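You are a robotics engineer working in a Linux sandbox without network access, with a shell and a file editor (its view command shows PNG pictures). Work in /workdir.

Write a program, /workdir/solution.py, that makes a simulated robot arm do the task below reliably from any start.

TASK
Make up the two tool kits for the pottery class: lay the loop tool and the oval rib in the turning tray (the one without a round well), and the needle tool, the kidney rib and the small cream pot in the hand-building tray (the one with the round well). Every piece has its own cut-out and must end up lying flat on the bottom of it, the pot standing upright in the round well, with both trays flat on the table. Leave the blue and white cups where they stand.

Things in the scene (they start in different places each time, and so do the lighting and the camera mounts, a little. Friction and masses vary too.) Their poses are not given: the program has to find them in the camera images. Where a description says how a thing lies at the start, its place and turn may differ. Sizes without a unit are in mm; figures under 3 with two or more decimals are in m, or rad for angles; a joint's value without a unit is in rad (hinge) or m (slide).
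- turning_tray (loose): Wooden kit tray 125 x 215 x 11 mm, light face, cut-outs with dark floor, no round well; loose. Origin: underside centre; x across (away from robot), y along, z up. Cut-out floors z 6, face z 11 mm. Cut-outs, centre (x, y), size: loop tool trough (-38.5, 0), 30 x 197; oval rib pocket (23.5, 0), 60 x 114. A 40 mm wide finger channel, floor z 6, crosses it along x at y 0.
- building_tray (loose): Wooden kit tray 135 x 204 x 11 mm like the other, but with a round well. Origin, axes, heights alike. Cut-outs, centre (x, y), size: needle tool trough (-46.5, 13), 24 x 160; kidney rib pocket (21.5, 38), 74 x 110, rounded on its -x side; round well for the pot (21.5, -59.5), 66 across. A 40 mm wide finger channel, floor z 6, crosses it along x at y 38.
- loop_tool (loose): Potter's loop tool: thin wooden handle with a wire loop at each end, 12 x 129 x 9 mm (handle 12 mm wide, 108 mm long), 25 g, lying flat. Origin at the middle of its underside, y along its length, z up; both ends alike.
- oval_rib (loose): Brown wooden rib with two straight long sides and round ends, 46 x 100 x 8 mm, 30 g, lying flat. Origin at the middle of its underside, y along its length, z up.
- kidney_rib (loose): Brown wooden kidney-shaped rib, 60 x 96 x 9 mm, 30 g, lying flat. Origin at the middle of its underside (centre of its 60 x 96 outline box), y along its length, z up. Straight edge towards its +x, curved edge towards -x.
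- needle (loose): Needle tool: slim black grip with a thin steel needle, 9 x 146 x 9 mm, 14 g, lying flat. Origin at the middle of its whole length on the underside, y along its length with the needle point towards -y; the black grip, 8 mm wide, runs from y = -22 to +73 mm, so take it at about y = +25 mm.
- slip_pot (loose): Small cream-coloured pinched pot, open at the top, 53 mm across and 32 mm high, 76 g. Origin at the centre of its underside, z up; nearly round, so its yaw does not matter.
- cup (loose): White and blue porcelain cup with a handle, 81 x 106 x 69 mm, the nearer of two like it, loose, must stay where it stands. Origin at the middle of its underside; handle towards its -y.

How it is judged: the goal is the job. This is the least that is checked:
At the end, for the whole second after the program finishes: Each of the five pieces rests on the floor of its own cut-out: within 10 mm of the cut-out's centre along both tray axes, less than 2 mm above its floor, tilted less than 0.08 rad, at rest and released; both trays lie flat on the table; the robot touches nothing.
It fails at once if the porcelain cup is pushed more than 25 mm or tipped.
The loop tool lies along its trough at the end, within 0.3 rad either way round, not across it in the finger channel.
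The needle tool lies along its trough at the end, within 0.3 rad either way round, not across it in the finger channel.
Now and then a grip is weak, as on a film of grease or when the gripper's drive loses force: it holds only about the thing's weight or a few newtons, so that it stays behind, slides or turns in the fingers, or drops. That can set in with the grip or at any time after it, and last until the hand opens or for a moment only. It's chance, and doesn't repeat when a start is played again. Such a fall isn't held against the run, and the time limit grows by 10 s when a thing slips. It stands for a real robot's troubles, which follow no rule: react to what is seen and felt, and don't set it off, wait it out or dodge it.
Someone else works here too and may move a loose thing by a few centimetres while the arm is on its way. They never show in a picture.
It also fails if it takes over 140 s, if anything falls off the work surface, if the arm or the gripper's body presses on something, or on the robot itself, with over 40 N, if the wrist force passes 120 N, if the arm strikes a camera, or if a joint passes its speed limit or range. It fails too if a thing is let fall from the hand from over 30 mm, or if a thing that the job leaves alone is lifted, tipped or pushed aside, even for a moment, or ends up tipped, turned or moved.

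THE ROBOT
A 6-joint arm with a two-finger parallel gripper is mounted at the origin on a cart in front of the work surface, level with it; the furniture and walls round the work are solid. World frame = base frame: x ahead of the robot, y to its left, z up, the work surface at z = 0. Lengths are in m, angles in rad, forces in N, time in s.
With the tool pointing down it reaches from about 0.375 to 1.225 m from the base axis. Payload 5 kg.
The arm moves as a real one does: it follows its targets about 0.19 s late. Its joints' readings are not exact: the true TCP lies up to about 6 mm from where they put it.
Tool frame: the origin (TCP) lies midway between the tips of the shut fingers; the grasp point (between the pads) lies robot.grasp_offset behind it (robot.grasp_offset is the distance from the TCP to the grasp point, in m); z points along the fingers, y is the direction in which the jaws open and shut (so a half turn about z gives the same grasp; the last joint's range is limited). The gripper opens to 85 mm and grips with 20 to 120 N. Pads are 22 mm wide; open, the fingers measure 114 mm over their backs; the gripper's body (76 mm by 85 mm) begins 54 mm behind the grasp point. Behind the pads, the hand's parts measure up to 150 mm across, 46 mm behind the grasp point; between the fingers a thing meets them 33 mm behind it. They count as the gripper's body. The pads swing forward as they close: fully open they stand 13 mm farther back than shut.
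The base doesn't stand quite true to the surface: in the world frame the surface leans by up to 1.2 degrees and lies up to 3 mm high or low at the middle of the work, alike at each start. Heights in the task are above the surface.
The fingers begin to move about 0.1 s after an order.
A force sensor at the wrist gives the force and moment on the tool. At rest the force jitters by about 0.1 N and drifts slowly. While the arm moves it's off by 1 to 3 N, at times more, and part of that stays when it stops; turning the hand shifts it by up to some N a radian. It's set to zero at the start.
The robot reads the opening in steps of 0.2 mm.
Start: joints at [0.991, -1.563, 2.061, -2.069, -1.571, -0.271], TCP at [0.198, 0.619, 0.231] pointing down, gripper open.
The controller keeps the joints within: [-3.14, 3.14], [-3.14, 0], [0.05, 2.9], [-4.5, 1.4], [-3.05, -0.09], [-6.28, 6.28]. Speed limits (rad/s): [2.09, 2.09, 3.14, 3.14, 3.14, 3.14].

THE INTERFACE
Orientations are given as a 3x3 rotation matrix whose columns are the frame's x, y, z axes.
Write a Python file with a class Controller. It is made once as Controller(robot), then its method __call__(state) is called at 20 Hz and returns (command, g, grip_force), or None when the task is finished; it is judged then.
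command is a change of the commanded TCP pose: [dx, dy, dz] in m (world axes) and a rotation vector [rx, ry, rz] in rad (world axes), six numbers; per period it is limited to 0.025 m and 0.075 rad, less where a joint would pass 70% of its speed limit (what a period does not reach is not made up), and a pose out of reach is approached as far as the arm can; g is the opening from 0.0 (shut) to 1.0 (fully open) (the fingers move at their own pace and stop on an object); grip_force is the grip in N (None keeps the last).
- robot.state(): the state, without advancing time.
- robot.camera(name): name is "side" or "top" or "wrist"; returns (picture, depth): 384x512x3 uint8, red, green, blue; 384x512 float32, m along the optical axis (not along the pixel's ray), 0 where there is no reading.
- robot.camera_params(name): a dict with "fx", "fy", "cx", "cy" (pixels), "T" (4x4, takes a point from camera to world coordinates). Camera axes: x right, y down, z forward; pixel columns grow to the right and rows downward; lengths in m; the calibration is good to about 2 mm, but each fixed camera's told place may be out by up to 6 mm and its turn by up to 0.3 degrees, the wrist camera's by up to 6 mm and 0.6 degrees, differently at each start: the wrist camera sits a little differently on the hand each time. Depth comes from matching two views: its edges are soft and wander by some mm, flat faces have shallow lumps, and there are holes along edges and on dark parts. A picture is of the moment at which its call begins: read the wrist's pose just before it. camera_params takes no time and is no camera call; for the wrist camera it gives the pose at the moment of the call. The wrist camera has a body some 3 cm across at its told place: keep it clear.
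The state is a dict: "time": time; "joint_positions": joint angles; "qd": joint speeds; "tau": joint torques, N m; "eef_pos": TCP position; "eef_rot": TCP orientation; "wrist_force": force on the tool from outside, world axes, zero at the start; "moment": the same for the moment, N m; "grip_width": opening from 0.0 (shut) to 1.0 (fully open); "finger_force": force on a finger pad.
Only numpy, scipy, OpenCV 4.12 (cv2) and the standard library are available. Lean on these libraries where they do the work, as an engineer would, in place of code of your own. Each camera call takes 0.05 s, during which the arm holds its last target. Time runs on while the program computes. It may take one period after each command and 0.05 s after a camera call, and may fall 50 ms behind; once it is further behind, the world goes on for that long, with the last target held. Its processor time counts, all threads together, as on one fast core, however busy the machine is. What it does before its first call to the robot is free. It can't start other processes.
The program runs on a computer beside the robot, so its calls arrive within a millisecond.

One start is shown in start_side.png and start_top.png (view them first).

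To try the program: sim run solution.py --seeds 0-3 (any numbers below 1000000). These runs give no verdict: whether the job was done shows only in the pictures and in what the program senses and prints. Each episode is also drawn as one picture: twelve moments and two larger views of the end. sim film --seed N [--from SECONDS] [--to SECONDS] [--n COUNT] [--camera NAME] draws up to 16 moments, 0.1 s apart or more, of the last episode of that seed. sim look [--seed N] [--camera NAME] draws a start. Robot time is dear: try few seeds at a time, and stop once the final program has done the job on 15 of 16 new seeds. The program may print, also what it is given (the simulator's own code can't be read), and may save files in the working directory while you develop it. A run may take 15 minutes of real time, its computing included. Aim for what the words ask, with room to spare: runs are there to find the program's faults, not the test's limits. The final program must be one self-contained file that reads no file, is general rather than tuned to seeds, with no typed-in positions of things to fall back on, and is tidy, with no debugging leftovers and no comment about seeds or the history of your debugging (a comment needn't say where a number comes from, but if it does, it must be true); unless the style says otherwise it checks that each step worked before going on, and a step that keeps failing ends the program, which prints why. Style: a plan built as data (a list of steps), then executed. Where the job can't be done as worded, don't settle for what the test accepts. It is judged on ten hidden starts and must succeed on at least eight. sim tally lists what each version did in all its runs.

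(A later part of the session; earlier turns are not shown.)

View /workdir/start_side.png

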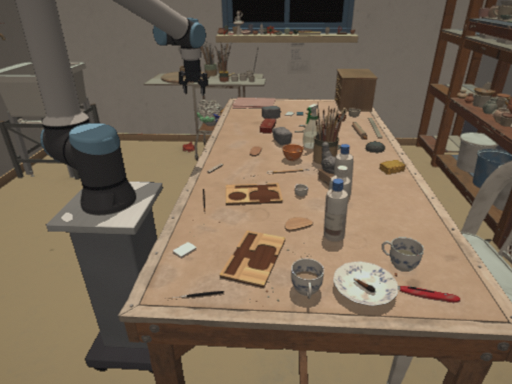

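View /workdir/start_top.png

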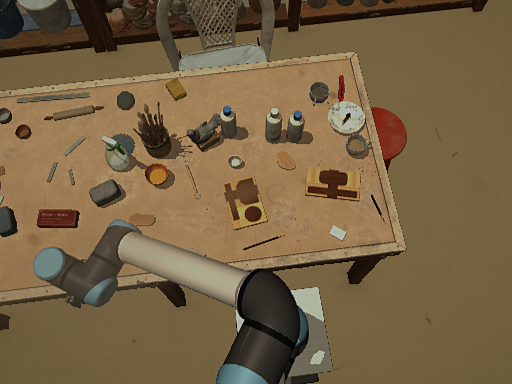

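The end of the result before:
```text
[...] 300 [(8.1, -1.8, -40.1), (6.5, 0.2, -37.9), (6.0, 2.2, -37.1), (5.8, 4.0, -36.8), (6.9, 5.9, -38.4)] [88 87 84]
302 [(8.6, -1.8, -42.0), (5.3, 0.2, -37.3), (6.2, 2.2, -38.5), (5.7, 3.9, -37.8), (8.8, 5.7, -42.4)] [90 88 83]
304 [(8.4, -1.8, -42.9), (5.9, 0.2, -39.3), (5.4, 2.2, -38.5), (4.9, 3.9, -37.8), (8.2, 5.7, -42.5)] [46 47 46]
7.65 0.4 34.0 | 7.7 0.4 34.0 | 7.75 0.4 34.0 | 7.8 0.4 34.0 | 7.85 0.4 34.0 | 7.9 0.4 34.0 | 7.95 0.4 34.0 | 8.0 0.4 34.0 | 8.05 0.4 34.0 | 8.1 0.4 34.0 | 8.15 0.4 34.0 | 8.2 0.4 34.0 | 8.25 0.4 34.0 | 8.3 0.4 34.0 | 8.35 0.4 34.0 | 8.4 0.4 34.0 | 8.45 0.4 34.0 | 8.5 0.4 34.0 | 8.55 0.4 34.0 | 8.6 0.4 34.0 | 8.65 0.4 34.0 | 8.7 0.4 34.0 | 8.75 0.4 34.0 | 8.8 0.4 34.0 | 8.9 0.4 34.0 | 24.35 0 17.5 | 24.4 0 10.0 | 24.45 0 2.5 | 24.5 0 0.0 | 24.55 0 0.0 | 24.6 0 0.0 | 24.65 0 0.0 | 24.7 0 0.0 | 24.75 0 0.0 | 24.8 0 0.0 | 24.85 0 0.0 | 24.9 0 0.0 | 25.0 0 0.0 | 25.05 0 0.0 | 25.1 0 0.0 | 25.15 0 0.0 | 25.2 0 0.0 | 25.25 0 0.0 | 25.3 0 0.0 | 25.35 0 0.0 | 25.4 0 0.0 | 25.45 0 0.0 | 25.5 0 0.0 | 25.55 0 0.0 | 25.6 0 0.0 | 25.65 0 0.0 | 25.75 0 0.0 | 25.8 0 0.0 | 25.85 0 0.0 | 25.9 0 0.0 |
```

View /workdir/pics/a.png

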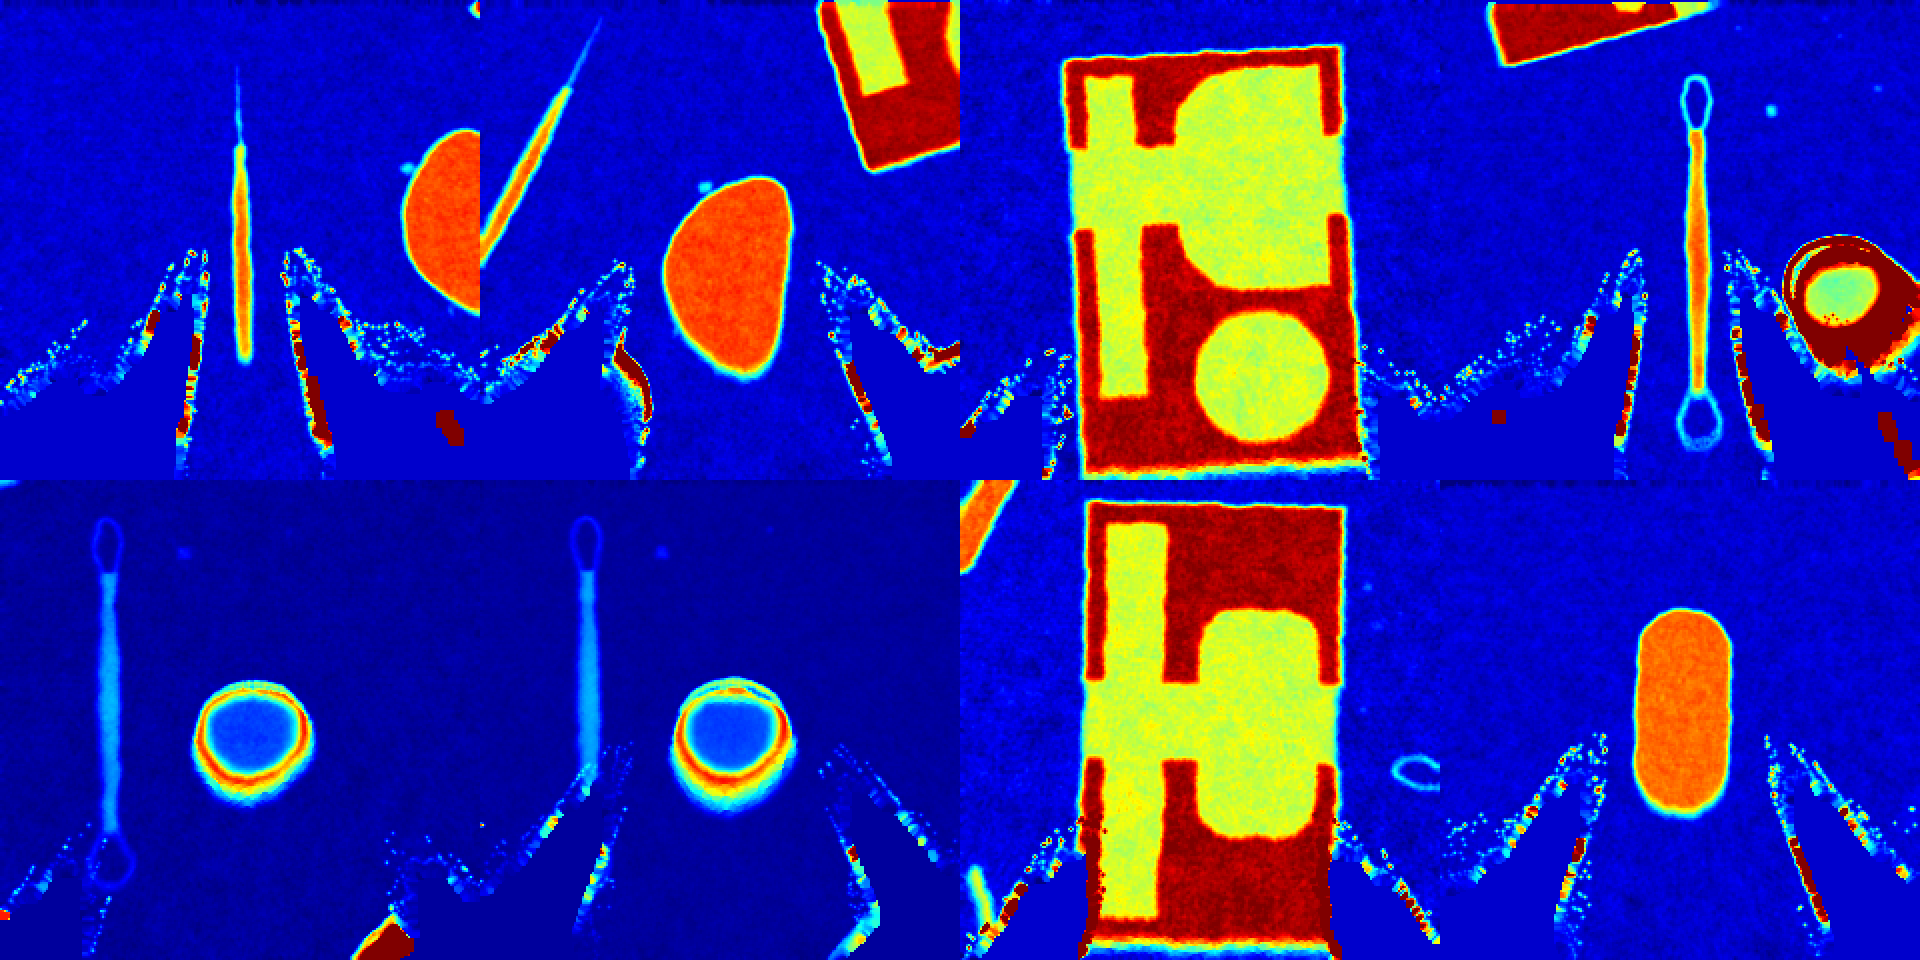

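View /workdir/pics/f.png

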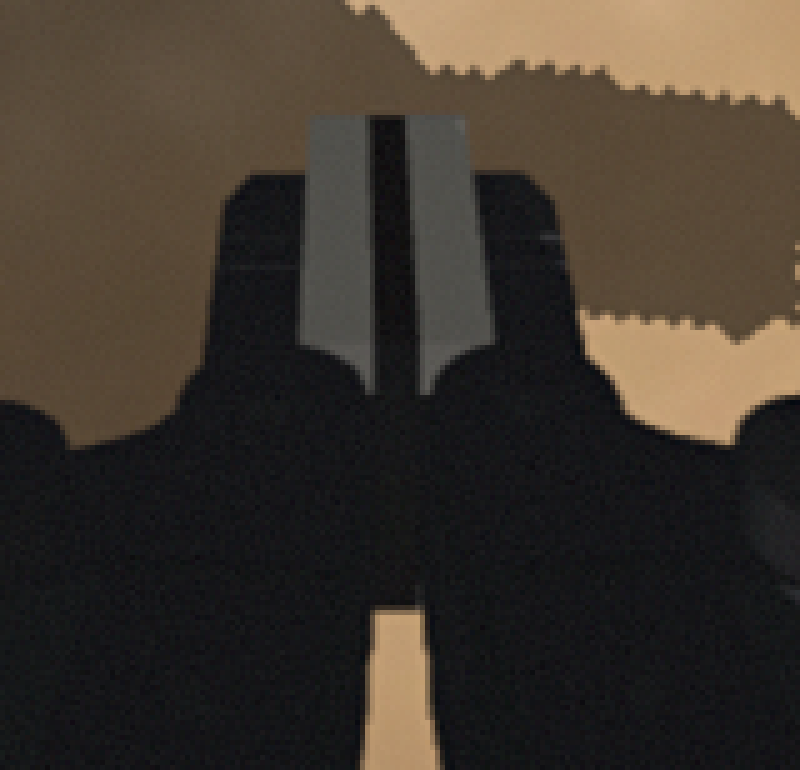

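```bash
cd /workdir; cat > dev/v3.py <<'E'
import numpy as np,cv2
np.set_printoptions(precision=1,suppress=True,linewidth=200)
def blob(tag,thr,seed):
    H=np.load(f'dev/data/H_{tag}.npy');H=cv2.resize(H,None,fx=4,fy=4,interpolation=cv2.INTER_CUBIC)
    n,l=cv2.connectedComponents((H>thr).astype('u1'));m=(l==l[seed[1]*4,seed[0]*4]).astype('u1')
    c=max(cv2.findContours(m,cv2.RETR_EXTERNAL,cv2.CHAIN_APPROX_NONE)[0],key=len)[:,0]/4.
    return c*[1,-1]
c=blob('kidney_low',5.5,(125,140))
for a in np.arange(0,16,1.):
    t=np.radians(a);q=c@np.array([[np.cos(t),np.sin(t)],[-np.sin(t),np.cos(t)]]);print(a,np.ptp(q,axis=0),end=' ')
r=cv2.minAreaRect(c.astype('f4'));print(r)
e=c[(c[:,0]>140)&(c[:,1]<-115)&(c[:,1]>-165)];a=np.arctan(np.polyfit(e[:,1],e[:,0],1)[0]);print('edge',np.degrees(a))
q=c@np.array([[np.cos(a),np.sin(a)],[-np.sin(a),np.cos(a)]]);q-=(q.max(0)+q.min(0))/2;print(np.ptp(q,axis=0))
print(cv2.approxPolyDP(q.astype('f4'),.5,True)[:,0].round(1).tolist())
for tag,s in(('oval_low',(120,115)),('loop_low',(128,130)),('needle_low',(121,130))):
  for thr in (3.5,4.5,5.5):
    c=blob(tag,thr,s);print(tag,thr,cv2.minAreaRect(c.astype('f4')))
H=np.load('dev/data/H_needle_low.npy');print(H[30:185:4,112:130].max(1),(H[30:185:4,112:130]>4.5).sum(1))
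H=np.load('dev/data/H_loop_low.npy');print(H[30:230:4,118:138].max(1),(H[30:230:4,118:138]>4.5).sum(1))
H=np.load('dev/data/H_pot_low.npy');print(H[95:165,126].round(),H[125,90:162].round())
E
python3 dev/v3.py
```

```text
0.0 [64.2 98.2] 1.0 [63.9 98.4] 2.0 [63.5 98.6] 3.0 [63.  98.8] 4.0 [62.7 98.9] 5.0 [62.3 98.9] 6.0 [61.9 99. ] 7.0 [61.6 99. ] 8.0 [62. 99.] 9.0 [62.4 99. ] 10.0 [62.7 98.9] 11.0 [63.  98.9] 12.0 [63.4 98.8] 13.0 [63.9 98.6] 14.0 [64.3 98.5] 15.0 [64.6 98.3] ((122.37776184082031, -136.45010375976562), (99.00951385498047, 61.56084442138672), 83.1765365600586)
edge 6.487552711437592
[61.7 99. ]
[[14.600000381469727, 49.5], [8.399999618530273, 48.79999923706055], [-4.099999904632568, 43.599998474121094], [-15.899999618530273, 34.5], [-23.700000762939453, 23.299999237060547], [-28.100000381469727, 15.0], [-30.799999237060547, 1.7999999523162842], [-30.5, -3.700000047683716], [-28.5, -12.0], [-23.200000762939453, -23.0], [-20.0, -26.600000381469727], [-17.5, -31.600000381469727], [-5.0, -42.0], [-3.4000000953674316, -42.400001525878906], [0.4000000059604645, -45.20000076293945], [1.2999999523162842, -46.599998474121094], [4.400000095367432, -46.5], [7.800000190734863, -48.099998474121094], [10.300000190734863, -47.599998474121094], [13.5, -49.5], [15.600000381469727, -48.5], [18.200000762939453, -49.0], [18.799999237060547, -47.900001525878906], [21.100000381469727, -47.400001525878906], [23.600000381469727, -45.29999923706055], [23.899999618530273, -43.79999923706055], [27.200000762939453, -39.900001525878906], [30.0, -28.5], [30.600000381469727, -20.600000381469727], [29.899999618530273, -7.599999904632568], [30.799999237060547, 8.800000190734863], [29.700000762939453, 20.0], [30.700000762939453, 26.700000762939453], [28.899999618530273, 34.5], [24.600000381469727, 45.099998474121094], [20.200000762939453, 48.400001525878906]]
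oval_low 3.5 ((121.4363021850586, -116.11357116699219), (103.92295837402344, 49.41690444946289), 86.53176879882812)
oval_low 4.5 ((121.40770721435547, -115.80537414550781), (102.6756362915039, 48.35929489135742), 88.80650329589844)
oval_low 5.5 ((121.41374206542969, -115.62065124511719), (101.79537200927734, 47.85322952270508), 88.81881713867188)
loop_low 3.5 ((128.125, -118.125), (160.75, 15.25), 90.0)
loop_low 4.5 ((128.9593048095703, -130.04400634765625), (11.998006820678711, 134.3137664794922), 2.225923776626587)
loop_low 5.5 ((129.0511932373047, -130.41885375976562), (11.204361915588379, 132.054931640625), 2.2659173011779785)
needle_low 3.5 ((121.00694274902344, -125.78152465820312), (9.800620079040527, 110.555419921875), 1.818302869796753)
needle_low 4.5 ((121.10445404052734, -126.14486694335938), (9.11876106262207, 108.79082489013672), 1.7623909711837769)
needle_low 5.5 ((120.98726654052734, -125.89846801757812), (8.384493827819824, 106.7917709350586), 1.7623909711837769)
[0.3 1.2 0.9 1.8 2.2 2.  2.4 3.4 3.7 2.5 3.5 6.8 7.1 7.  7.5 7.8 8.4 8.8 8.9 9.  9.2 9.2 9.3 9.2 9.2 9.2 9.2 9.1 9.3 9.3 9.2 8.7 8.8 8.7 8.7 8.2 8.4 6.3 2. ] [0 0 0 0 0 0 0 0 0 0 0 4 4 4 5 6 7 8 8 7 8 8 8 8 8 8 9 9 9 8 9 9 8 8 8 7 7 5 0]
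[0.2 0.2 4.6 4.4 4.1 4.8 4.6 4.4 4.2 8.6 9.  9.  8.9 8.4 8.2 8.4 8.5 8.8 8.5 9.  9.2 9.3 9.2 9.2 9.5 9.6 9.5 9.4 9.4 9.4 9.2 8.9 8.5 8.4 8.4 8.4 8.2 8.4 8.9 9.1 8.6 7.2 3.6 4.1 3.6 4.6 3.4 3.8 2.9
 0.9] [ 0  0  3  0  0  1  1  0  0  7  8  7  6  7  7  7  9  9  9 11 11 11 11 11 12 11 11 11  9 11  9 10  9  9  8  8  7  8  8  6  6  7  0  0  0  1  0  0  0  0]
[-0. -0.  1.  9. 16. 19. 19. 15. 19. 26. 25. 24. 18. 17. 15. 13.  9.  8.  7.  6.  6.  6.  6.  6.  5.  5.  5.  5.  5.  5.  5.  5.  5.  5.  5.  5.  5.  5.  5.  5.  5.  6.  6.  6.  6.  6.  6.  7.  8.
 10. 13. 19. 23. 26. 28. 28. 27. 27. 26. 22. 21. 20. 19. 19. 16. 13. 11. 10.  9.  9.] [ 0.  0.  0. -0.  0.  1.  4. 16. 23. 26. 27. 24. 19. 14. 12. 10.  8.  7.  6.  6.  6.  6.  6.  6.  6.  5.  5.  5.  5.  5.  6.  6.  5.  5.  6.  5.  5.  6.  5.  5.  5.  5.  5.  6.  6.  5.  6.  6.  6.
  6.  6.  6.  7.  7.  8. 10. 12. 14. 18. 23. 26. 29. 29. 26. 24. 17.  3.  2.  1.  0. -0. -1.]
```

```bash
cd /workdir; cat > solution.py <<'E'
"""Make up the two pottery tool kits: five pieces, each into its own cut-out.

Everything is found in the wrist camera's depth pictures. A picture is turned into a
map of heights above the table, and the outlines of the trays and pieces are fitted to
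that map. The job itself is the list PLAN, which Controller executes step by step.

Lengths are in m and angles in rad, except that outlines and templates are in mm.
A pose on the table is (x, y, yaw). A hand pose is (x, y, height, yaw), with the height
of the TCP above the table and the yaw of the tool's x axis, on which the camera sits.
"""
from collections import Counter, deque
from dataclasses import dataclass

import cv2
import numpy as np
from scipy.ndimage import distance_transform_edt, map_coordinates
from scipy.optimize import least_squares
from scipy.spatial.distance import cdist
from scipy.spatial.transform import Rotation

cv2.setNumThreads(1)

MM = 0.001
PERIOD = 0.05
MAX_OPENING = 0.085
PAD_HALF_WIDTH = 0.011
GRIP_FORCE = 40.0
SQUEEZE = 0.009           # the fingers are sent this far inside a piece's width
TIP_GAP = 0.0013          # fingertips above the surface while gripping
RELEASE_GAP = 0.0006      # piece above the floor when it is let go
CARRY_GAP = 0.020         # hand and piece above whatever they pass over
HOVER = 0.075             # TCP height for a close look
WIDE_HOVER = 0.20         # TCP height for a wide look
SPEED, CARRY_SPEED, DESCENT_SPEED = 0.42, 0.30, 0.16
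FEEL_SPEED, TOUCH_SPEED = 0.014, 0.004
TURN_SPEED = 1.35
YAW_LIMIT = 4.6           # keeps the last joint within its range
CONTACT_FORCE, BUMP_FORCE = 6.0, 25.0
MAX_FAILURES = 5

ZONE_LOW, ZONE_HIGH = np.array([0.28, -0.56]), np.array([0.92, 0.72])   # strip surveyed
SURVEY_X, SURVEY_YS, SURVEY_HEIGHT = 0.56, (0.45, 0.19, -0.07, -0.33), 0.33
FLOOR, FACE = 0.006, 0.011


class StepFailed(Exception):
    """A step's check did not pass."""


# ---------------------------------------------------------------- plane geometry

def wrap(angle, period=2 * np.pi):
    return (angle + period / 2) % period - period / 2


def turn(angle):
    c, s = np.cos(angle), np.sin(angle)
    return np.array([[c, -s], [s, c]])


def compose(a, b):
    return np.r_[a[:2] + turn(a[2]) @ np.asarray(b[:2]), a[2] + b[2]]


def invert(a):
    return np.r_[-turn(-a[2]) @ np.asarray(a[:2]), -a[2]]


def planar(hand):
    return np.array([hand[0], hand[1], hand[3]])


def hand_at(pose, height):
    return np.array([pose[0], pose[1], height, pose[2]])


def disc(radius):
    return cv2.getStructuringElement(cv2.MORPH_ELLIPSE, (2 * radius + 1,) * 2)


# ---------------------------------------------------------------- the things

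HALF = 140
GRID_X, GRID_Y = np.meshgrid(np.arange(-HALF, HALF + 1.0), np.arange(-HALF, HALF + 1.0))


def box(x, y, width, length, radius=0):
    """Mask of a rectangle with rounded corners."""
    dx = np.maximum(abs(GRID_X - x) - width / 2 + radius, 0)
    dy = np.maximum(abs(GRID_Y - y) - length / 2 + radius, 0)
    return np.hypot(dx, dy) <= radius


def mirrored(half_outline):
    """Mask of a polygon that is symmetric about the x axis."""
    points = np.array(half_outline)
    points = np.vstack([points, points[::-1] * [1, -1]]) + HALF
    return cv2.fillPoly(np.zeros(GRID_X.shape, np.uint8), [points.astype(np.int32)], 1) > 0


def band(mask, near, far):
    """The cells outside a mask whose distance from it lies between near and far."""
    distance = distance_transform_edt(~mask)
    return (distance > near) & (distance <= far)


class Template:
    """Regions (channel, sign, mask) in which a thing makes the evidence +1 or -1."""

    def __init__(self, regions, edges, cell, angles, min_cover):
        self.cell, self.angles, self.min_cover = cell, angles, min_cover
        self.regions = [(c, sign, self._points(mask)[::2]) for c, sign, mask in regions]
        self.edges = []
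        for channel, mask in edges:
            rim = band(mask, 0, 4) | band(~mask, 0, 4)
            ideal = cv2.GaussianBlur(np.where(mask, 1.0, -1.0), (0, 0), 1.2)
            stride = 1 + rim.sum() // 1500
            self.edges.append((channel, self._points(rim)[::stride], ideal[rim][::stride]))
        weights = np.zeros(GRID_X.shape + (1 + max(r[0] for r in regions),), np.float32)
        for channel, sign, mask in regions:
            weights[mask, channel] += sign / mask.sum()
        self.reach = int(max(np.hypot(*p.T).max() for _, _, p in self.regions)) // cell + 1
        weights = cv2.blur(weights, (cell | 1, cell | 1))
        self.turned = []
        for angle in angles:
            linear = turn(angle) / cell
            warp = np.c_[linear, self.reach - linear @ [HALF, HALF]]
            self.turned.append(cv2.warpAffine(weights, warp, (2 * self.reach + 1,) * 2))

    @staticmethod
    def _points(mask):
        return np.c_[GRID_X[mask], GRID_Y[mask]]


class Tray:
    def __init__(self, name, width, length, cut_outs):
        self.name = name
        self.outline = box(0, 0, width, length)
        face = self.outline & ~cut_outs
        self.relief = np.where(face, FACE, FLOOR * self.outline).astype(np.float32)
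        regions = [(0, 1, face & ~band(~face, 0, 2)),
                   (0, -1, self.outline & band(face, 2, 12)),
                   (1, 1, band(~self.outline, 2, 12)),
                   (1, -1, band(self.outline, 2, 10))]
        self.template = Template(regions, [(0, face), (1, self.outline)], 4,
                                 np.radians(np.arange(0, 360, 4)), min_cover=0.2)


def flat_template(outline, centre_y, symmetry):
    """A flat piece fills its outline and leaves both sides and both ends free."""
    y = GRID_Y - centre_y
    end = abs(y[outline]).max()
    core, around = outline & ~band(~outline, 0, 2), band(outline, 3, 9)
    beyond = band(outline, 3, 13) & (abs(GRID_X - GRID_X[outline & (abs(y) > end - 2)].mean()) < 3.5)
    regions = [(0, 1, core & (y < -end * 0.6)), (0, 1, core & (y > end * 0.6)),
               (0, 1, core & (abs(y) <= end * 0.6)),
               (0, -1, around & (GRID_X < 0)), (0, -1, around & (GRID_X > 0)),
               (0, -1, beyond & (y < 0)), (0, -1, beyond & (y > 0))]
    return Template(regions, [(0, outline)], 2, np.arange(0, symmetry, np.radians(4)), 0.3)


def rim_template(radius):
    """A pot shows a ring that is free inside and outside."""
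    r = np.hypot(GRID_X, GRID_Y)
    ring = abs(r - radius) <= 3
    regions = [(0, 1, ring), (0, -1, r < radius - 10), (0, -1, abs(r - radius - 12) <= 3)]
    return Template(regions, [(0, ring)], 2, np.zeros(1), 0.4)


@dataclass(eq=False)
class Piece:
    name: str
    tray: Tray
    seat: tuple           # centre of its cut-out in the tray
    outline: np.ndarray
    width: float          # between the pads
    height: float
    opening: float        # of the fingers before gripping
    symmetry: float       # turn after which its outline repeats; 0 for a round piece
    grip_y: float = 0.0
    black: bool = False   # a black grip, centred on grip_y, with bright steel towards -y

    def __post_init__(self):
        self.round = self.symmetry == 0
        self.rise = 0.019 if self.round else 0.005   # height at which its outline is taken
        self.relief = (self.outline * self.height).astype(np.float32)
        ys = GRID_Y[self.outline] * MM
        self.ends = ys.min(), ys.max()
        self.template = (rim_template(24) if self.round else
                         flat_template(self.outline, np.mean(self.ends) / MM, self.symmetry))


TURNING = Tray("turning tray", 125, 215,
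               box(-38.5, 0, 30, 197) | box(23.5, 0, 60, 114, 19) | box(0, 0, 140, 40))
BUILDING = Tray("hand-building tray", 135, 204,
                box(-46.5, 13, 24, 160) | box(21.5, -59.5, 66, 66, 33) | box(0, 38, 140, 40)
                | box(21.5, 38, 74, 110) & box(41.5, 38, 114, 110, 42))
TRAYS = (TURNING, BUILDING)

KIDNEY_OUTLINE = mirrored([(30, 25), (28, 36), (24, 44), (15, 48), (8, 47), (-4, 42),
                           (-16, 33), (-23, 22), (-28, 12), (-30, 2)])
LOOP = Piece("loop tool", TURNING, (-0.0385, 0), box(0, 0, 9, 129),
             0.012, 0.009, 0.034, np.pi)
OVAL = Piece("oval rib", TURNING, (0.0235, 0), box(0, 0, 46, 100, 22),
             0.046, 0.008, 0.066, np.pi)
NEEDLE = Piece("needle tool", BUILDING, (-0.0465, 0.013), box(0, 20, 8, 106),
               0.008, 0.009, 0.030, 2 * np.pi, grip_y=0.025, black=True)
KIDNEY = Piece("kidney rib", BUILDING, (0.0215, 0.038), KIDNEY_OUTLINE,
               0.060, 0.009, 0.078, 2 * np.pi)
POT = Piece("pot", BUILDING, (0.0215, -0.0595), box(0, 0, 53, 53, 26.5),
            0.050, 0.032, 0.078, 0.0)
PIECES = (LOOP, OVAL, NEEDLE, KIDNEY, POT)


def fetch(piece):
    return [("pick", piece), ("place", piece), ("check", piece)]


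PLAN = [("survey", None),
        ("touch_table", None),
        *fetch(LOOP), *fetch(OVAL), *fetch(NEEDLE), *fetch(KIDNEY), *fetch(POT),
        ("inspect", None),
        ("withdraw", None)]


# ---------------------------------------------------------------- seeing

class View:
    """One wrist picture as points in the tool frame and as heights above the table."""

    def __init__(self, robot, camera_shift):
        state, params = robot.state(), robot.camera_params("wrist")
        picture, depth = robot.camera("wrist")
        tcp, axes, mount = state["eef_pos"], state["eef_rot"], np.asarray(params["T"])
        v, u = np.indices(depth.shape, dtype=np.float32)
        in_camera = np.dstack([(u - params["cx"]) / params["fx"] * depth,
                               (v - params["cy"]) / params["fy"] * depth, depth])
        self.camera = mount[:3, 3] + axes @ camera_shift
        self.points = cv2.transform(in_camera, np.c_[mount[:3, :3], self.camera])
        self.in_tool = cv2.transform(self.points, np.c_[axes.T, -axes.T @ tcp])
        self.optical_axis = axes.T @ mount[:3, 2]
        self.hand = np.r_[tcp[:2], np.arctan2(axes[1, 0], axes[0, 0])]
        self.tcp_z = tcp[2]
        self.depth, self.valid = depth, depth > 0
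        self.brightness = picture.max(axis=2).astype(np.float32)
        self.plane = self._fit_table()
        self.heights = self.points[..., 2] - self.points[..., :2] @ self.plane[:2] - self.plane[2]

    def _fit_table(self):
        """Slope from all level faces, height from the lowest large one: z = plane @ (x, y, 1)."""
        points = self.points[::4, ::4].astype(float)
        near = self.valid[::4, ::4] & (abs(points[..., 2]) < 0.03)
        steps = np.vstack([(points[8:] - points[:-8])[near[8:] & near[:-8]],
                           (points[:, 8:] - points[:, :-8])[near[:, 8:] & near[:, :-8]]])
        if len(steps) < 1000:
            raise StepFailed("the table is not in view")
        slope = np.zeros(2)
        for tolerance in (0.003, 0.002, 0.002):
            level = steps[abs(steps[:, 2] - steps[:, :2] @ slope) < tolerance]
            slope = np.linalg.lstsq(level[:, :2], level[:, 2], rcond=None)[0]
        points = points[near]
        counts, edges = np.histogram(points[:, 2] - points[:, :2] @ slope, np.arange(-70, 70) * MM)
        counts = np.convolve(counts, np.ones(3), "same")
        first = np.argmax(counts > 0.25 * counts.max())
        plane = np.r_[slope, edges[first + np.argmax(counts[first:first + 4])] + MM / 2]
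        basis = np.c_[points[:, :2], np.ones(len(points))]
        for tolerance in (0.0025, 0.002, 0.0015):
            table = abs(points[:, 2] - basis @ plane) < tolerance
            plane = np.linalg.lstsq(basis[table], points[table, 2], rcond=None)[0]
        return plane

    def without(self, unwanted):
        """The valid pixels that are clear of the unwanted ones and of their soft edges."""
        return self.valid & (cv2.dilate((unwanted & self.valid).astype(np.uint8), disc(5)) == 0)

    def scene(self, holding=False):
        """The pixels that show neither the hand nor what it holds."""
        x, y, z = np.moveaxis(self.in_tool, 2, 0)
        reach, below = (0.12, 0.012) if holding else (0.045, 0.006)
        return self.without((abs(x) < reach) & (abs(y) < 0.085) & (z < below))

    def around_held(self, width, top):
        """The pixels that show no part of the hand, which holds a piece up to top over the TCP."""
        x, y, z = np.moveaxis(self.in_tool, 2, 0)
        pads = (abs(x) < 0.015) & (abs(y) > width / 2) & (abs(y) < width / 2 + 0.02) & (z < 0.004)
        return self.without(pads | (z < -top - 0.014))

    def samples(self, pixels, lowest=None):
        """(xy, height, brightness, weight); lower points slide up their rays to lowest."""
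        xy, heights = self.points[pixels][:, :2], self.heights[pixels]
        camera_height = self.camera[2] - self.plane @ np.r_[self.camera[:2], 1]
        offset, drop = xy - self.camera[:2], camera_height - heights
        if lowest is not None:
            xy = self.camera[:2] + offset * np.minimum(1, (camera_height - lowest) / drop)[:, None]
            heights = np.maximum(heights, lowest)
        steepness = drop ** 2 / (drop ** 2 + (offset ** 2).sum(axis=1))
        return xy, heights, self.brightness[pixels], steepness ** 12 + 1e-6


class HeightMap:
    """Heights and brightness on a 1 mm grid; columns run along x and rows along y."""

    def __init__(self, samples, low, high):
        self.origin = np.asarray(low, float)
        cols, rows = self.size = tuple(np.round((high - self.origin) / MM).astype(int).tolist())
        xy, heights, brightness, weight = (np.concatenate(part) for part in zip(*samples))
        col, row = np.round((xy - self.origin) / MM).astype(int).T
        inside = (col >= 0) & (col < cols) & (row >= 0) & (row < rows)
        index = (row * cols + col)[inside]

        def spread(values):
            sums = np.bincount(index, values[inside], rows * cols).reshape(rows, cols)
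            return cv2.GaussianBlur(sums.astype(np.float32), (5, 5), 0.7)

        total = spread(weight) + 1e-12
        self.known = spread(np.ones(len(weight))) > 0.04
        self.heights = spread(weight * heights) / total
        self.brightness = spread(weight * brightness) / total

    def read(self, image, pose, points_mm, order=1):
        """An image of this map at points given in the frame of pose."""
        cells = points_mm @ turn(pose[2]).T + (pose[:2] - self.origin) / MM
        return map_coordinates(image, cells.T[::-1], order=order, prefilter=False)

    def draw(self, relief, pose):
        linear = turn(pose[2])
        warp = np.c_[linear, (pose[:2] - self.origin) / MM - linear @ [HALF, HALF]]
        return cv2.warpAffine(relief, warp, self.size)

    def above(self, level, ceiling):
        """Evidence: +1 above level, -1 below it, 0 where unseen or over ceiling."""
        evidence = np.clip((self.heights - level) / 0.0015, -1, 1)
        return (evidence * (self.known & (self.heights < ceiling))).astype(np.float32)

    def find(self, template, evidence, near=None, radius=0.0, max_turn=np.pi, tries=3):
        """The poses at which the template fits the evidence, the best first."""
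        fits = []
        for start in self._candidates(template, evidence, near, radius, max_turn, tries):
            pose = self._refine(template, evidence, start)
            quality = self._quality(template, evidence, pose)
            if quality > 0:
                fits.append((quality, pose))
        return [pose for _, pose in sorted(fits, key=lambda fit: -fit[0])]

    def _candidates(self, template, evidence, near, radius, max_turn, tries):
        cell, pad = template.cell, template.reach
        coarse = cv2.blur(cv2.merge(evidence), (cell | 1, cell | 1))[::cell, ::cell]
        low, high = np.zeros(2, int), np.array(coarse.shape[1::-1])
        if near is not None:
            centre = (near[:2] - self.origin) / (cell * MM)
            low = np.clip(centre - radius / (cell * MM), 0, high - 1).astype(int)
            high = np.clip(centre + radius / (cell * MM) + 1, low + 1, high).astype(int)
        coarse = cv2.copyMakeBorder(coarse, pad, pad, pad, pad, cv2.BORDER_CONSTANT, value=0)
        coarse = coarse[low[1]:high[1] + 2 * pad, low[0]:high[0] + 2 * pad]
        best, best_angle = np.zeros((2, *(high - low)[::-1]), np.float32)
        period = template.angles[-1] + np.radians(4)
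        for angle, turned in zip(template.angles, template.turned):
            if near is None or abs(wrap(angle - near[2], period)) <= max_turn:
                score = cv2.matchTemplate(coarse, turned, cv2.TM_CCORR)
                best_angle[score > best] = angle
                np.maximum(best, score, out=best)
        for _ in range(tries):
            _, score, _, (col, row) = cv2.minMaxLoc(best)
            if score <= 0:
                return
            yield np.r_[self.origin + (low + (col, row)) * cell * MM, best_angle[row, col]]
            cv2.circle(best, (col, row), 25 // cell, 0, -1)

    def _refine(self, template, evidence, start):
        scale = np.array([MM, MM, 0.02 if len(template.angles) > 1 else 0.0])
        smooth = [cv2.GaussianBlur(image, (0, 0), 1.0) for image in evidence]
        seen = [abs(self.read(cv2.erode((evidence[c] != 0).astype(np.uint8), disc(2)), start, p, 0))
                for c, p, _ in template.edges]

        def misfit(change):
            pose = start + change * scale
            return np.concatenate([(self.read(smooth[c], pose, points) - ideal) * use
                                   for (c, points, ideal), use in zip(template.edges, seen)]
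                                  + [0.1 * change])

        def slopes(change):
            return np.stack([misfit(change + d) - misfit(change - d) for d in np.eye(3) / 2], 1)

        fit = least_squares(misfit, np.zeros(3), slopes, loss="soft_l1", f_scale=0.5,
                            xtol=0.01, ftol=1e-4, max_nfev=15)
        return start + fit.x * scale

    def _quality(self, template, evidence, pose):
        """Positive if enough regions are in view and each of those agrees with the evidence."""
        cover, agreement = [], []
        for channel, sign, points in template.regions:
            values = self.read(evidence[channel], pose, points, 0)
            cover.append(np.mean(values != 0))
            if cover[-1] > 0.15:
                agreement.append(sign * values[values != 0].mean())
        if np.mean(cover) < template.min_cover or min(agreement) < 0.1:
            return 0.0
        return np.mean(agreement) * np.mean(cover)

    def find_tray(self, tray, near=None, radius=0.07, max_turn=0.6):
        evidence = [self.above(0.0085, 0.0128), self.above(0.0042, 0.02)]
        fits = self.find(tray.template, evidence, near, radius, max_turn, tries=2)
        return fits[0] if fits else None

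    def find_piece(self, piece, support, near=None, radius=0.0):
        """Look for a piece lying on support, the heights of the things already known."""
        level = np.maximum(support + piece.rise, cv2.dilate(support, disc(4)) + 0.0018)
        evidence = [self.above(level, support + piece.height + 0.018)]
        for pose in self.find(piece.template, evidence, near, radius, tries=4):
            shade = self._shade(pose, piece.grip_y / MM, 60)
            if piece.black and shade < 60:
                back = compose(pose, (0, sum(piece.ends), np.pi))
                return max(pose, back, key=lambda p: self._shade(p, piece.ends[0] / MM + 6, 8))
            if not piece.black and shade > 40:
                return pose
        return None

    def _shade(self, pose, y_mm, length_mm):
        """Mean brightness of a narrow strip on a piece's axis."""
        strip = np.mgrid[-1:2, -length_mm // 2:length_mm // 2].reshape(2, -1).T + (0, y_mm)
        seen = self.read(self.known.astype(np.uint8), pose, strip, 0) > 0
        return self.read(self.brightness, pose, strip, 0)[seen].mean() if seen.any() else 50.0

    def top_of(self, piece, pose):
        """(height at the piece's origin, tilt) of the plane through its top."""
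        if piece.round:
            angles = np.linspace(0, 2 * np.pi, 36, endpoint=False)
            points = 24 * np.c_[np.cos(angles), np.sin(angles)]
        else:
            points = np.vstack([p for _, sign, p in piece.template.regions if sign > 0])
            if piece.width < 0.02:
                points = points[points[:, 0] == 0]
        crest = self.read(cv2.dilate(self.heights * self.known, disc(4 if piece.round else 2)),
                          pose, points, 0)
        seen = self.read(self.known.astype(np.uint8), pose, points, 0) > 0
        basis = np.c_[points * MM, np.ones(len(points))]
        plane = np.linalg.lstsq(basis[seen], crest[seen], rcond=None)[0]
        return plane[2], np.hypot(*plane[:2])


class Obstacles:
    """The greatest height seen in each cell of the surveyed strip."""
    CELL = 0.005

    def __init__(self):
        self.heights = np.zeros(np.ceil((ZONE_HIGH - ZONE_LOW) / self.CELL).astype(int))
        self.seen = np.zeros(self.heights.shape, bool)
        self.centres = ZONE_LOW + (np.dstack(np.indices(self.heights.shape)) + 0.5) * self.CELL

    def update(self, view, pixels):
        jump = cv2.morphologyEx(view.depth, cv2.MORPH_GRADIENT, np.ones((3, 3), np.uint8))
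        pixels = pixels & (jump < 0.014)
        cells = np.floor((view.points[pixels][:, :2] - ZONE_LOW) / self.CELL).astype(int)
        inside = ((cells >= 0) & (cells < self.heights.shape)).all(axis=1)
        new = np.full(self.heights.shape, -np.inf)
        np.maximum.at(new, tuple(cells[inside].T), view.heights[pixels][inside])
        visible = np.isfinite(new)
        self.heights = np.where(visible & (new < 0.017), new, np.maximum(self.heights, new))
        self.seen |= visible

    def forget(self, xy, radius):
        self.heights[np.linalg.norm(self.centres - xy, axis=2) < radius] = 0.0

    def bare_spot(self, near):
        """The nearest place on the table with nothing within 9 cm."""
        bare = self.seen & (abs(self.heights) < 0.0055)
        room = distance_transform_edt(np.pad(bare, 1))[1:-1, 1:-1] * self.CELL
        spots = self.centres[(room >= min(0.09, room.max())) & (room > 0.04)]
        spots = spots[np.hypot(*spots.T) > 0.42]
        if not len(spots):
            raise StepFailed("there is no bare spot on the table")
        return spots[np.argmin(np.linalg.norm(spots - near, axis=1))]

    def _gaps(self, poses, shape):
        """For poses x discs x obstacles: the sideways gap, and the TCP height that passes over."""
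        centres = np.vstack([p[:2] + shape[:, :2] @ turn(p[2]).T for p in poses])
        close = ((self.centres > centres.min(axis=0) - 0.1)
                 & (self.centres < centres.max(axis=0) + 0.1)).all(axis=2) & (self.heights > 0.018)
        discs = np.tile(shape, (len(poses), 1))
        return cdist(centres, self.centres[close]) - discs[:, 2:3], self.heights[close] - discs[:, 3:]

    def passing_height(self, poses, shape):
        gap, height = self._gaps(poses, shape)
        return height[gap < 0.010].max(initial=0.015) + CARRY_GAP

    def clearance(self, pose, tcp_height, shape):
        gap, height = self._gaps([pose], shape)
        return gap[height > tcp_height - 0.006].min(initial=0.1)


# ---------------------------------------------------------------- the hand

def pad_setback(width):
    """How far the fingertips stand behind the TCP at an opening: they swing on an arc."""
    return max(0.0572 - np.sqrt(0.0575 ** 2 - (width / 2 - 0.0055) ** 2), 0.0)


def hand_shape(width):
    """The hand as discs (x, y, radius, height of the underside above the TCP)."""
    finger = [(width / 2 + 0.006, 0.014, 0.0), (width / 2 + 0.008, 0.021, 0.038),
              (0.040 + 0.16 * width, 0.022, 0.062)]
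    discs = [(0, side * y, radius, height) for side in (-1, 1) for y, radius, height in finger]
    return np.array(discs + [(0, 0, 0.048, 0.070), (0, 0, 0.065, 0.160),
                             (0.045, 0, 0.025, 0.120), (0.077, 0, 0.026, 0.118)])


@dataclass
class Hold:
    """A piece in the hand."""
    piece: Piece
    pose: np.ndarray      # of the piece in the hand's plane frame
    tcp_height: float     # of the TCP above the piece's underside
    width: float          # of the fingers on the piece

    def shape(self):
        low, high = self.piece.ends
        radius = self.piece.width / 2
        ys = [0] if self.piece.round else np.linspace(low - 0.02, high + 0.02, 7)
        discs = [(*compose(self.pose, (0, y, 0))[:2], radius + 0.004, -self.tcp_height) for y in ys]
        return np.vstack([hand_shape(self.width), discs])


class Arm:
    """Motions as generators of commands; the commanded pose is tracked here."""

    def __init__(self, state):
        self.state = state
        self.position, self.axes = np.array(state["eef_pos"]), np.array(state["eef_rot"])
        self.yaw = np.arctan2(self.axes[1, 0], self.axes[0, 0])
        self.tilt = 0.0
        self.plane = np.zeros(3)
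        self.opening = MAX_OPENING
        self.hold = None

    @property
    def pose(self):
        return np.r_[self.position[:2], self.height_of(self.position), self.yaw]

    @property
    def width(self):
        return self.state["grip_width"] * MAX_OPENING

    def height_of(self, position):
        return position[2] - self.plane @ np.r_[position[:2], 1]

    def nearest_yaw(self, yaw):
        """The equivalent yaw that the last joint reaches with the least turning."""
        options = wrap(yaw) + 2 * np.pi * np.array([-1, 0, 1])
        options = options[abs(options) <= YAW_LIMIT]
        return options[np.argmin(abs(options - self.yaw))]

    def _axes(self, yaw, tilt):
        lean = Rotation.from_rotvec([self.plane[1], -self.plane[0], 0])
        return (lean * Rotation.from_euler("ZXY", [yaw, np.pi, tilt])).as_matrix()

    def _command(self, pose, tilt=0.0):
        """One period's step towards a hand pose, square to the table but for tilt."""
        step = np.r_[pose[:2], pose[2] + self.plane @ np.r_[pose[:2], 1]] - self.position
        twist = Rotation.from_matrix(self._axes(pose[3], tilt) @ self.axes.T).as_rotvec()
        step *= min(1, 0.0245 / (np.linalg.norm(step) + 1e-12))
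        twist *= min(1, 0.074 / (np.linalg.norm(twist) + 1e-12))
        self.position = self.position + step
        self.axes = Rotation.from_rotvec(twist).as_matrix() @ self.axes
        self.yaw, self.tilt = pose[3], tilt
        return np.r_[step, twist]

    def wait(self, seconds):
        for _ in range(round(seconds / PERIOD)):
            yield np.zeros(6)

    def settle(self):
        for _ in range(20):
            if np.linalg.norm(self.state["eef_pos"] - self.position) < 0.0012 \
                    and abs(self.state["qd"]).max() < 0.03:
                return
            yield np.zeros(6)
        self.position, self.axes = np.array(self.state["eef_pos"]), np.array(self.state["eef_rot"])

    def follow(self, path, speed, tilt=0.0, watch=True):
        """Follow evenly spaced hand poses from rest to rest, watching for bumps and drops."""
        steps = np.diff(path, axis=0) * (len(path) - 1)
        length = np.linalg.norm(steps[:, :3], axis=1).max()
        angle = np.hypot(abs(steps[:, 3]).max(), tilt - self.tilt)
        cruise = max(length / speed, angle / TURN_SPEED, PERIOD)
        ramp = np.ones(int(np.clip(cruise / PERIOD, 3, 7)))
        rate = np.convolve(np.ones(int(np.ceil(cruise / PERIOD))), ramp)
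        force, start_tilt = np.array(self.state["wrist_force"]), self.tilt
        knots = np.linspace(0, 1, len(path))
        for s in np.cumsum(rate) / rate.sum():
            pose = np.array([np.interp(s, knots, column) for column in np.transpose(path)])
            yield self._command(pose, start_tilt + s * (tilt - start_tilt))
            if watch and np.linalg.norm(self.state["wrist_force"] - force) > BUMP_FORCE:
                yield from self.back_off(0.01)
                raise StepFailed("the hand bumped into something")
            if watch and self.hold and self.width < self.hold.width - 0.005:
                self.hold = None
                raise StepFailed("the piece slipped out of the fingers")

    def move(self, pose, speed=SPEED, **options):
        yield from self.follow(np.array([self.pose, pose]), speed, **options)

    def move_to_height(self, height, speed=SPEED, **options):
        yield from self.move(hand_at(planar(self.pose), height), speed, **options)

    def back_off(self, distance):
        """Send the target back to just above where the hand really is."""
        actual = np.array(self.state["eef_pos"])
        yield self._command(np.r_[actual[:2], self.height_of(actual) + distance, self.yaw], self.tilt)

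    def feel_down(self, height, speed=FEEL_SPEED):
        """Creep down to height. Returns the TCP's height if it meets something, else None."""
        force, pose, resting = self.state["wrist_force"][2], self.pose, 0
        while resting < 5:
            resting += pose[2] <= height
            pose[2] = max(pose[2] - speed * PERIOD, height)
            yield self._command(pose)
            if self.state["wrist_force"][2] - force > CONTACT_FORCE:
                contact = self.height_of(self.state["eef_pos"])
                yield from self.back_off(0.001)
                yield from self.wait(0.2)
                return contact
        return None

    def set_fingers(self, opening):
        self.opening = float(np.clip(opening, 0, MAX_OPENING))
        yield from self.wait(0.2)
        for _ in range(30):
            before = self.width
            yield from self.wait(0.1)
            if abs(self.width - before) < 0.0003:
                return


# ---------------------------------------------------------------- the job

class Controller:
    def __init__(self, robot):
        self.robot = robot
        self.arm = None
        self.camera_shift = np.zeros(3)     # correction to the camera's told place, tool frame
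        self.obstacles = Obstacles()
        self.poses = {}                     # where each tray and piece was last seen
        self.seated = set()
        self.commands = self.execute(PLAN)

    def __call__(self, state):
        self.arm = self.arm or Arm(state)
        self.arm.state = state
        command = next(self.commands, None)
        if command is None:
            return None
        return command, self.arm.opening / MAX_OPENING, GRIP_FORCE

    def execute(self, plan):
        """Run the steps in turn. A step may return further steps, which are run next."""
        queue, failures = deque(plan), Counter()
        while queue:
            action, piece = queue.popleft()
            label = f"{action} {piece.name}" if piece else action
            try:
                step = getattr(self, action)
                further = yield from (step(piece) if piece else step())
                queue.extendleft(reversed(further or []))
            except StepFailed as failure:
                self.say(f"{label}: {failure}")
                yield from self.recover()
                failures[piece or action] += 1
                if failures[piece or action] >= MAX_FAILURES:
                    self.say(f"giving up: '{label}' keeps failing ({failure})")
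                    return
                while piece and queue and queue[0][1] is piece:
                    queue.popleft()
                queue.extendleft(reversed(fetch(piece) if piece else [(action, None)]))
        self.say("both kits are made up")

    def say(self, text):
        print(f"{self.arm.state['time']:6.1f} s  {text}")

    def recover(self):
        """Set down whatever is held and rise clear."""
        arm = self.arm
        if arm.hold:
            hold = arm.hold
            yield from arm.feel_down(hold.tcp_height + RELEASE_GAP)
            self.poses[hold.piece] = compose(planar(arm.pose), hold.pose)
            yield from self.release()
        yield from arm.move_to_height(max(arm.pose[2], HOVER), DESCENT_SPEED, watch=False)

    # ------------------------------------------------------------ steps

    def survey(self):
        """Map the strip of table in front of the robot and find every thing on it."""
        arm = self.arm
        arm.opening = 0.0
        yield from arm.move_to_height(max(arm.pose[2], WIDE_HOVER))
        tilt = np.arctan2(*abs(View.camera_axis(self.robot))[[0, 2]])
        samples = []
        for y in sorted(SURVEY_YS, reverse=bool(arm.position[1] > 0)):
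            station = [SURVEY_X, y, SURVEY_HEIGHT, arm.nearest_yaw(np.pi / 2)]
            yield from arm.move(np.array(station), tilt=tilt)
            yield from arm.wait(0.2)
            if not self.camera_shift.any():
                self.sight_fingers()
            view = View(self.robot, self.camera_shift)
            pixels = view.scene()
            self.obstacles.update(view, pixels)
            samples.append(view.samples(pixels))
        arm.plane = view.plane
        chart = HeightMap(samples, ZONE_LOW, ZONE_HIGH)
        missing = []
        for thing in TRAYS + tuple(p for p in PIECES if p not in self.seated):
            pose = (chart.find_tray(thing) if thing in TRAYS
                    else chart.find_piece(thing, self.support(chart, thing)))
            if pose is not None:
                self.poses[thing] = pose
            elif thing not in self.poses:
                missing.append(thing.name)
        if missing:
            raise StepFailed("cannot find the " + " or the ".join(missing))

    def touch_table(self):
        """Correct the camera's told height by touching the table with the shut fingers."""
        arm = self.arm
        spot = np.r_[self.obstacles.bare_spot(self.poses[PIECES[0]][:2]), arm.yaw]
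        yield from self.travel(spot, 0.03)
        yield from self.look()
        yield from arm.move_to_height(0.009, DESCENT_SPEED)
        contact = yield from arm.feel_down(-0.009, TOUCH_SPEED)
        if contact is None:
            raise StepFailed("the table is not where the camera shows it")
        self.camera_shift[2] -= contact
        arm.plane[2] += contact

    def pick(self, piece):
        arm = self.arm
        self.seated.discard(piece)
        arm.opening = piece.opening
        for _ in range(5):
            chart = yield from self.locate(piece)
            grasp, tip_height, opening = self.choose_grasp(piece, chart)
            arm.opening = opening
            if np.linalg.norm(grasp[:2] - arm.pose[:2]) < 0.012 and abs(grasp[2] - arm.yaw) < 0.25:
                break
        else:
            raise StepFailed("the piece's place does not hold steady")
        pose = self.poses[piece]
        underside = self.underside(piece, chart)
        height = tip_height - pad_setback(piece.width)
        yield from arm.move(hand_at(grasp, underside + piece.height + 0.02), DESCENT_SPEED)
        yield from arm.move_to_height(max(height, underside + piece.height - pad_setback(opening))
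                                      + 0.003, DESCENT_SPEED)
        if piece.round:
            yield from arm.move_to_height(height + 0.003, 0.05)
        contact = yield from arm.feel_down(height)
        if contact is not None and contact > height + 0.002:
            raise StepFailed("a finger landed on something")
        yield from arm.set_fingers(piece.width - SQUEEZE - 0.003 * piece.round)
        width = arm.width
        if not arm.opening + 0.003 < width < piece.width + 0.009:
            yield from arm.set_fingers(opening)
            raise StepFailed(f"the fingers closed to {width / MM:.0f} mm")
        arm.hold = Hold(piece, compose(invert(grasp), pose), arm.pose[2] - underside, width)
        self.obstacles.forget(pose[:2], 0.04)
        yield from arm.move_to_height(arm.pose[2] + 0.034, 0.10)
        yield from self.look()

    def place(self, piece):
        arm, hold = self.arm, self.arm.hold
        hover = hold.tcp_height + 0.036
        target = self.placing_pose(hold)
        for _ in range(5):
            yield from self.travel(target, hover)
            chart = yield from self.look()
            if not self.refresh_tray(piece.tray, chart):
                yield from arm.move_to_height(0.12, DESCENT_SPEED)
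                chart = yield from self.look()
                if not self.refresh_tray(piece.tray, chart, radius=0.12, max_turn=np.pi):
                    raise StepFailed("the tray is not where it was")
            target = self.placing_pose(hold)
            if np.linalg.norm(target[:2] - arm.pose[:2]) < 0.012 and abs(target[2] - arm.yaw) < 0.2:
                break
        else:
            raise StepFailed("the tray's place does not hold steady")
        under_tips = self.under_fingers(chart, self.support(chart, piece), target,
                                        hold.width, hold.width + 0.008)
        height = max(FLOOR + hold.tcp_height + RELEASE_GAP,
                     under_tips + TIP_GAP - pad_setback(hold.width))
        yield from arm.move(hand_at(target, height + 0.016), DESCENT_SPEED)
        yield from arm.move_to_height(height + 0.007, DESCENT_SPEED)
        yield from arm.feel_down(height)
        self.poses[piece] = compose(target, hold.pose)
        yield from self.release()

    def check(self, piece):
        yield from self.arm.move_to_height(HOVER + 0.025)
        chart = yield from self.look()
        self.refresh_tray(piece.tray, chart)
        fault = self.fault(piece, chart)
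        if fault:
            raise StepFailed(fault)
        self.seated.add(piece)

    def inspect(self):
        """Look over both finished trays; a piece that has been disturbed is fetched again."""
        again = []
        for tray in reversed(TRAYS):
            yield from self.travel(np.r_[self.poses[tray][:2], self.arm.yaw], WIDE_HOVER)
            chart = yield from self.look()
            if not self.refresh_tray(tray, chart, radius=0.12, max_turn=np.pi):
                raise StepFailed(f"the {tray.name} is not lying flat where it was")
            for piece in PIECES:
                fault = piece.tray is tray and self.fault(piece, chart)
                if fault:
                    self.say(f"inspect {piece.name}: {fault}")
                    again += fetch(piece)
        return again

    def withdraw(self):
        yield from self.arm.move_to_height(WIDE_HOVER)
        yield from self.arm.settle()

    # ------------------------------------------------------------ looking

    def sight_fingers(self):
        """Correct the camera's told place sideways from where it sees the shut pads."""
        view = View(self.robot, np.zeros(3))
        x, y, z = view.in_tool[view.valid].T
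        near = (abs(x - PAD_HALF_WIDTH) < 0.02) & (abs(y) < 0.025) & (z < -0.012) & (z > -0.028)
        if self.arm.width > 0.002 or near.sum() < 200:
            raise StepFailed("the shut fingers are not in view")
        middle = np.percentile(y[near], [5, 95]).mean()
        front = np.median(x[near & (abs(y - middle) < 0.004)])
        self.camera_shift[:2] = PAD_HALF_WIDTH - front, -middle

    def look(self):
        """Map the table under the hand, and measure how a held piece lies in the fingers."""
        arm = self.arm
        yield from arm.settle()
        view = View(self.robot, self.camera_shift)
        arm.plane = view.plane
        if arm.hold:
            self.sight_held(view)
        pixels = view.scene(holding=arm.hold is not None)
        self.obstacles.update(view, pixels)
        return HeightMap([view.samples(pixels)], arm.position[:2] - 0.2, arm.position[:2] + 0.2)

    def sight_held(self, view):
        arm, hold = self.arm, self.arm.hold
        piece, expected = hold.piece, compose(view.hand, hold.pose)
        self.poses[piece] = expected
        if arm.width < hold.width - 0.005:
            arm.hold = None
            raise StepFailed("the piece slipped out of the fingers")
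        underside = arm.height_of(np.r_[view.hand[:2], view.tcp_z]) - hold.tcp_height
        pixels = view.around_held(arm.width, piece.height - hold.tcp_height)
        chart = HeightMap([view.samples(pixels, lowest=underside - 0.004)],
                          view.hand[:2] - 0.13, view.hand[:2] + 0.13)
        evidence = [chart.above(underside + piece.rise - 0.002, np.inf)]
        fits = chart.find(piece.template, evidence, expected, 0.02, 0.35, tries=1)
        if not fits:
            raise StepFailed("the piece has turned or slid in the fingers")
        change = 0 if piece.round else wrap(fits[0][2] - expected[2], piece.symmetry)
        hold.pose = compose(invert(view.hand), np.r_[fits[0][:2], expected[2] + change])

    def refresh_tray(self, tray, chart, **window):
        pose = chart.find_tray(tray, self.poses[tray], **window)
        if pose is not None:
            self.poses[tray] = pose
        return pose is not None

    def seat_pose(self, piece):
        return compose(self.poses[piece.tray], (*piece.seat, 0))

    def support(self, chart, piece):
        """The heights of the trays, and of the other pieces already in them."""
        support = np.zeros_like(chart.heights)
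        for tray in TRAYS:
            if tray in self.poses:
                support = np.maximum(support, chart.draw(tray.relief, self.poses[tray]))
        for other in self.seated - {piece}:
            pose = compose(self.poses[other.tray], self.in_tray[other])
            support = support + chart.draw(other.relief, pose)
        return support

    def locate(self, piece):
        """Hover over a piece and find it: close by, else from higher up, else anywhere."""
        for height, radius in ((HOVER, 0.06), (WIDE_HOVER, 0.18), (HOVER, 0.06)):
            if radius < 0.1 and self.lost:
                yield from self.survey()
            yield from self.travel(self.grasp_options(piece)[0], height)
            chart = yield from self.look()
            for tray in TRAYS:
                if np.linalg.norm(self.poses[tray][:2] - self.arm.position[:2]) < 0.2:
                    self.refresh_tray(tray, chart)
            pose = chart.find_piece(piece, self.support(chart, piece), self.poses[piece], radius)
            if pose is not None:
                self.poses[piece] = pose
                return chart
        raise StepFailed("the piece is nowhere to be seen")
E
echo draft
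```

```text
draft
```

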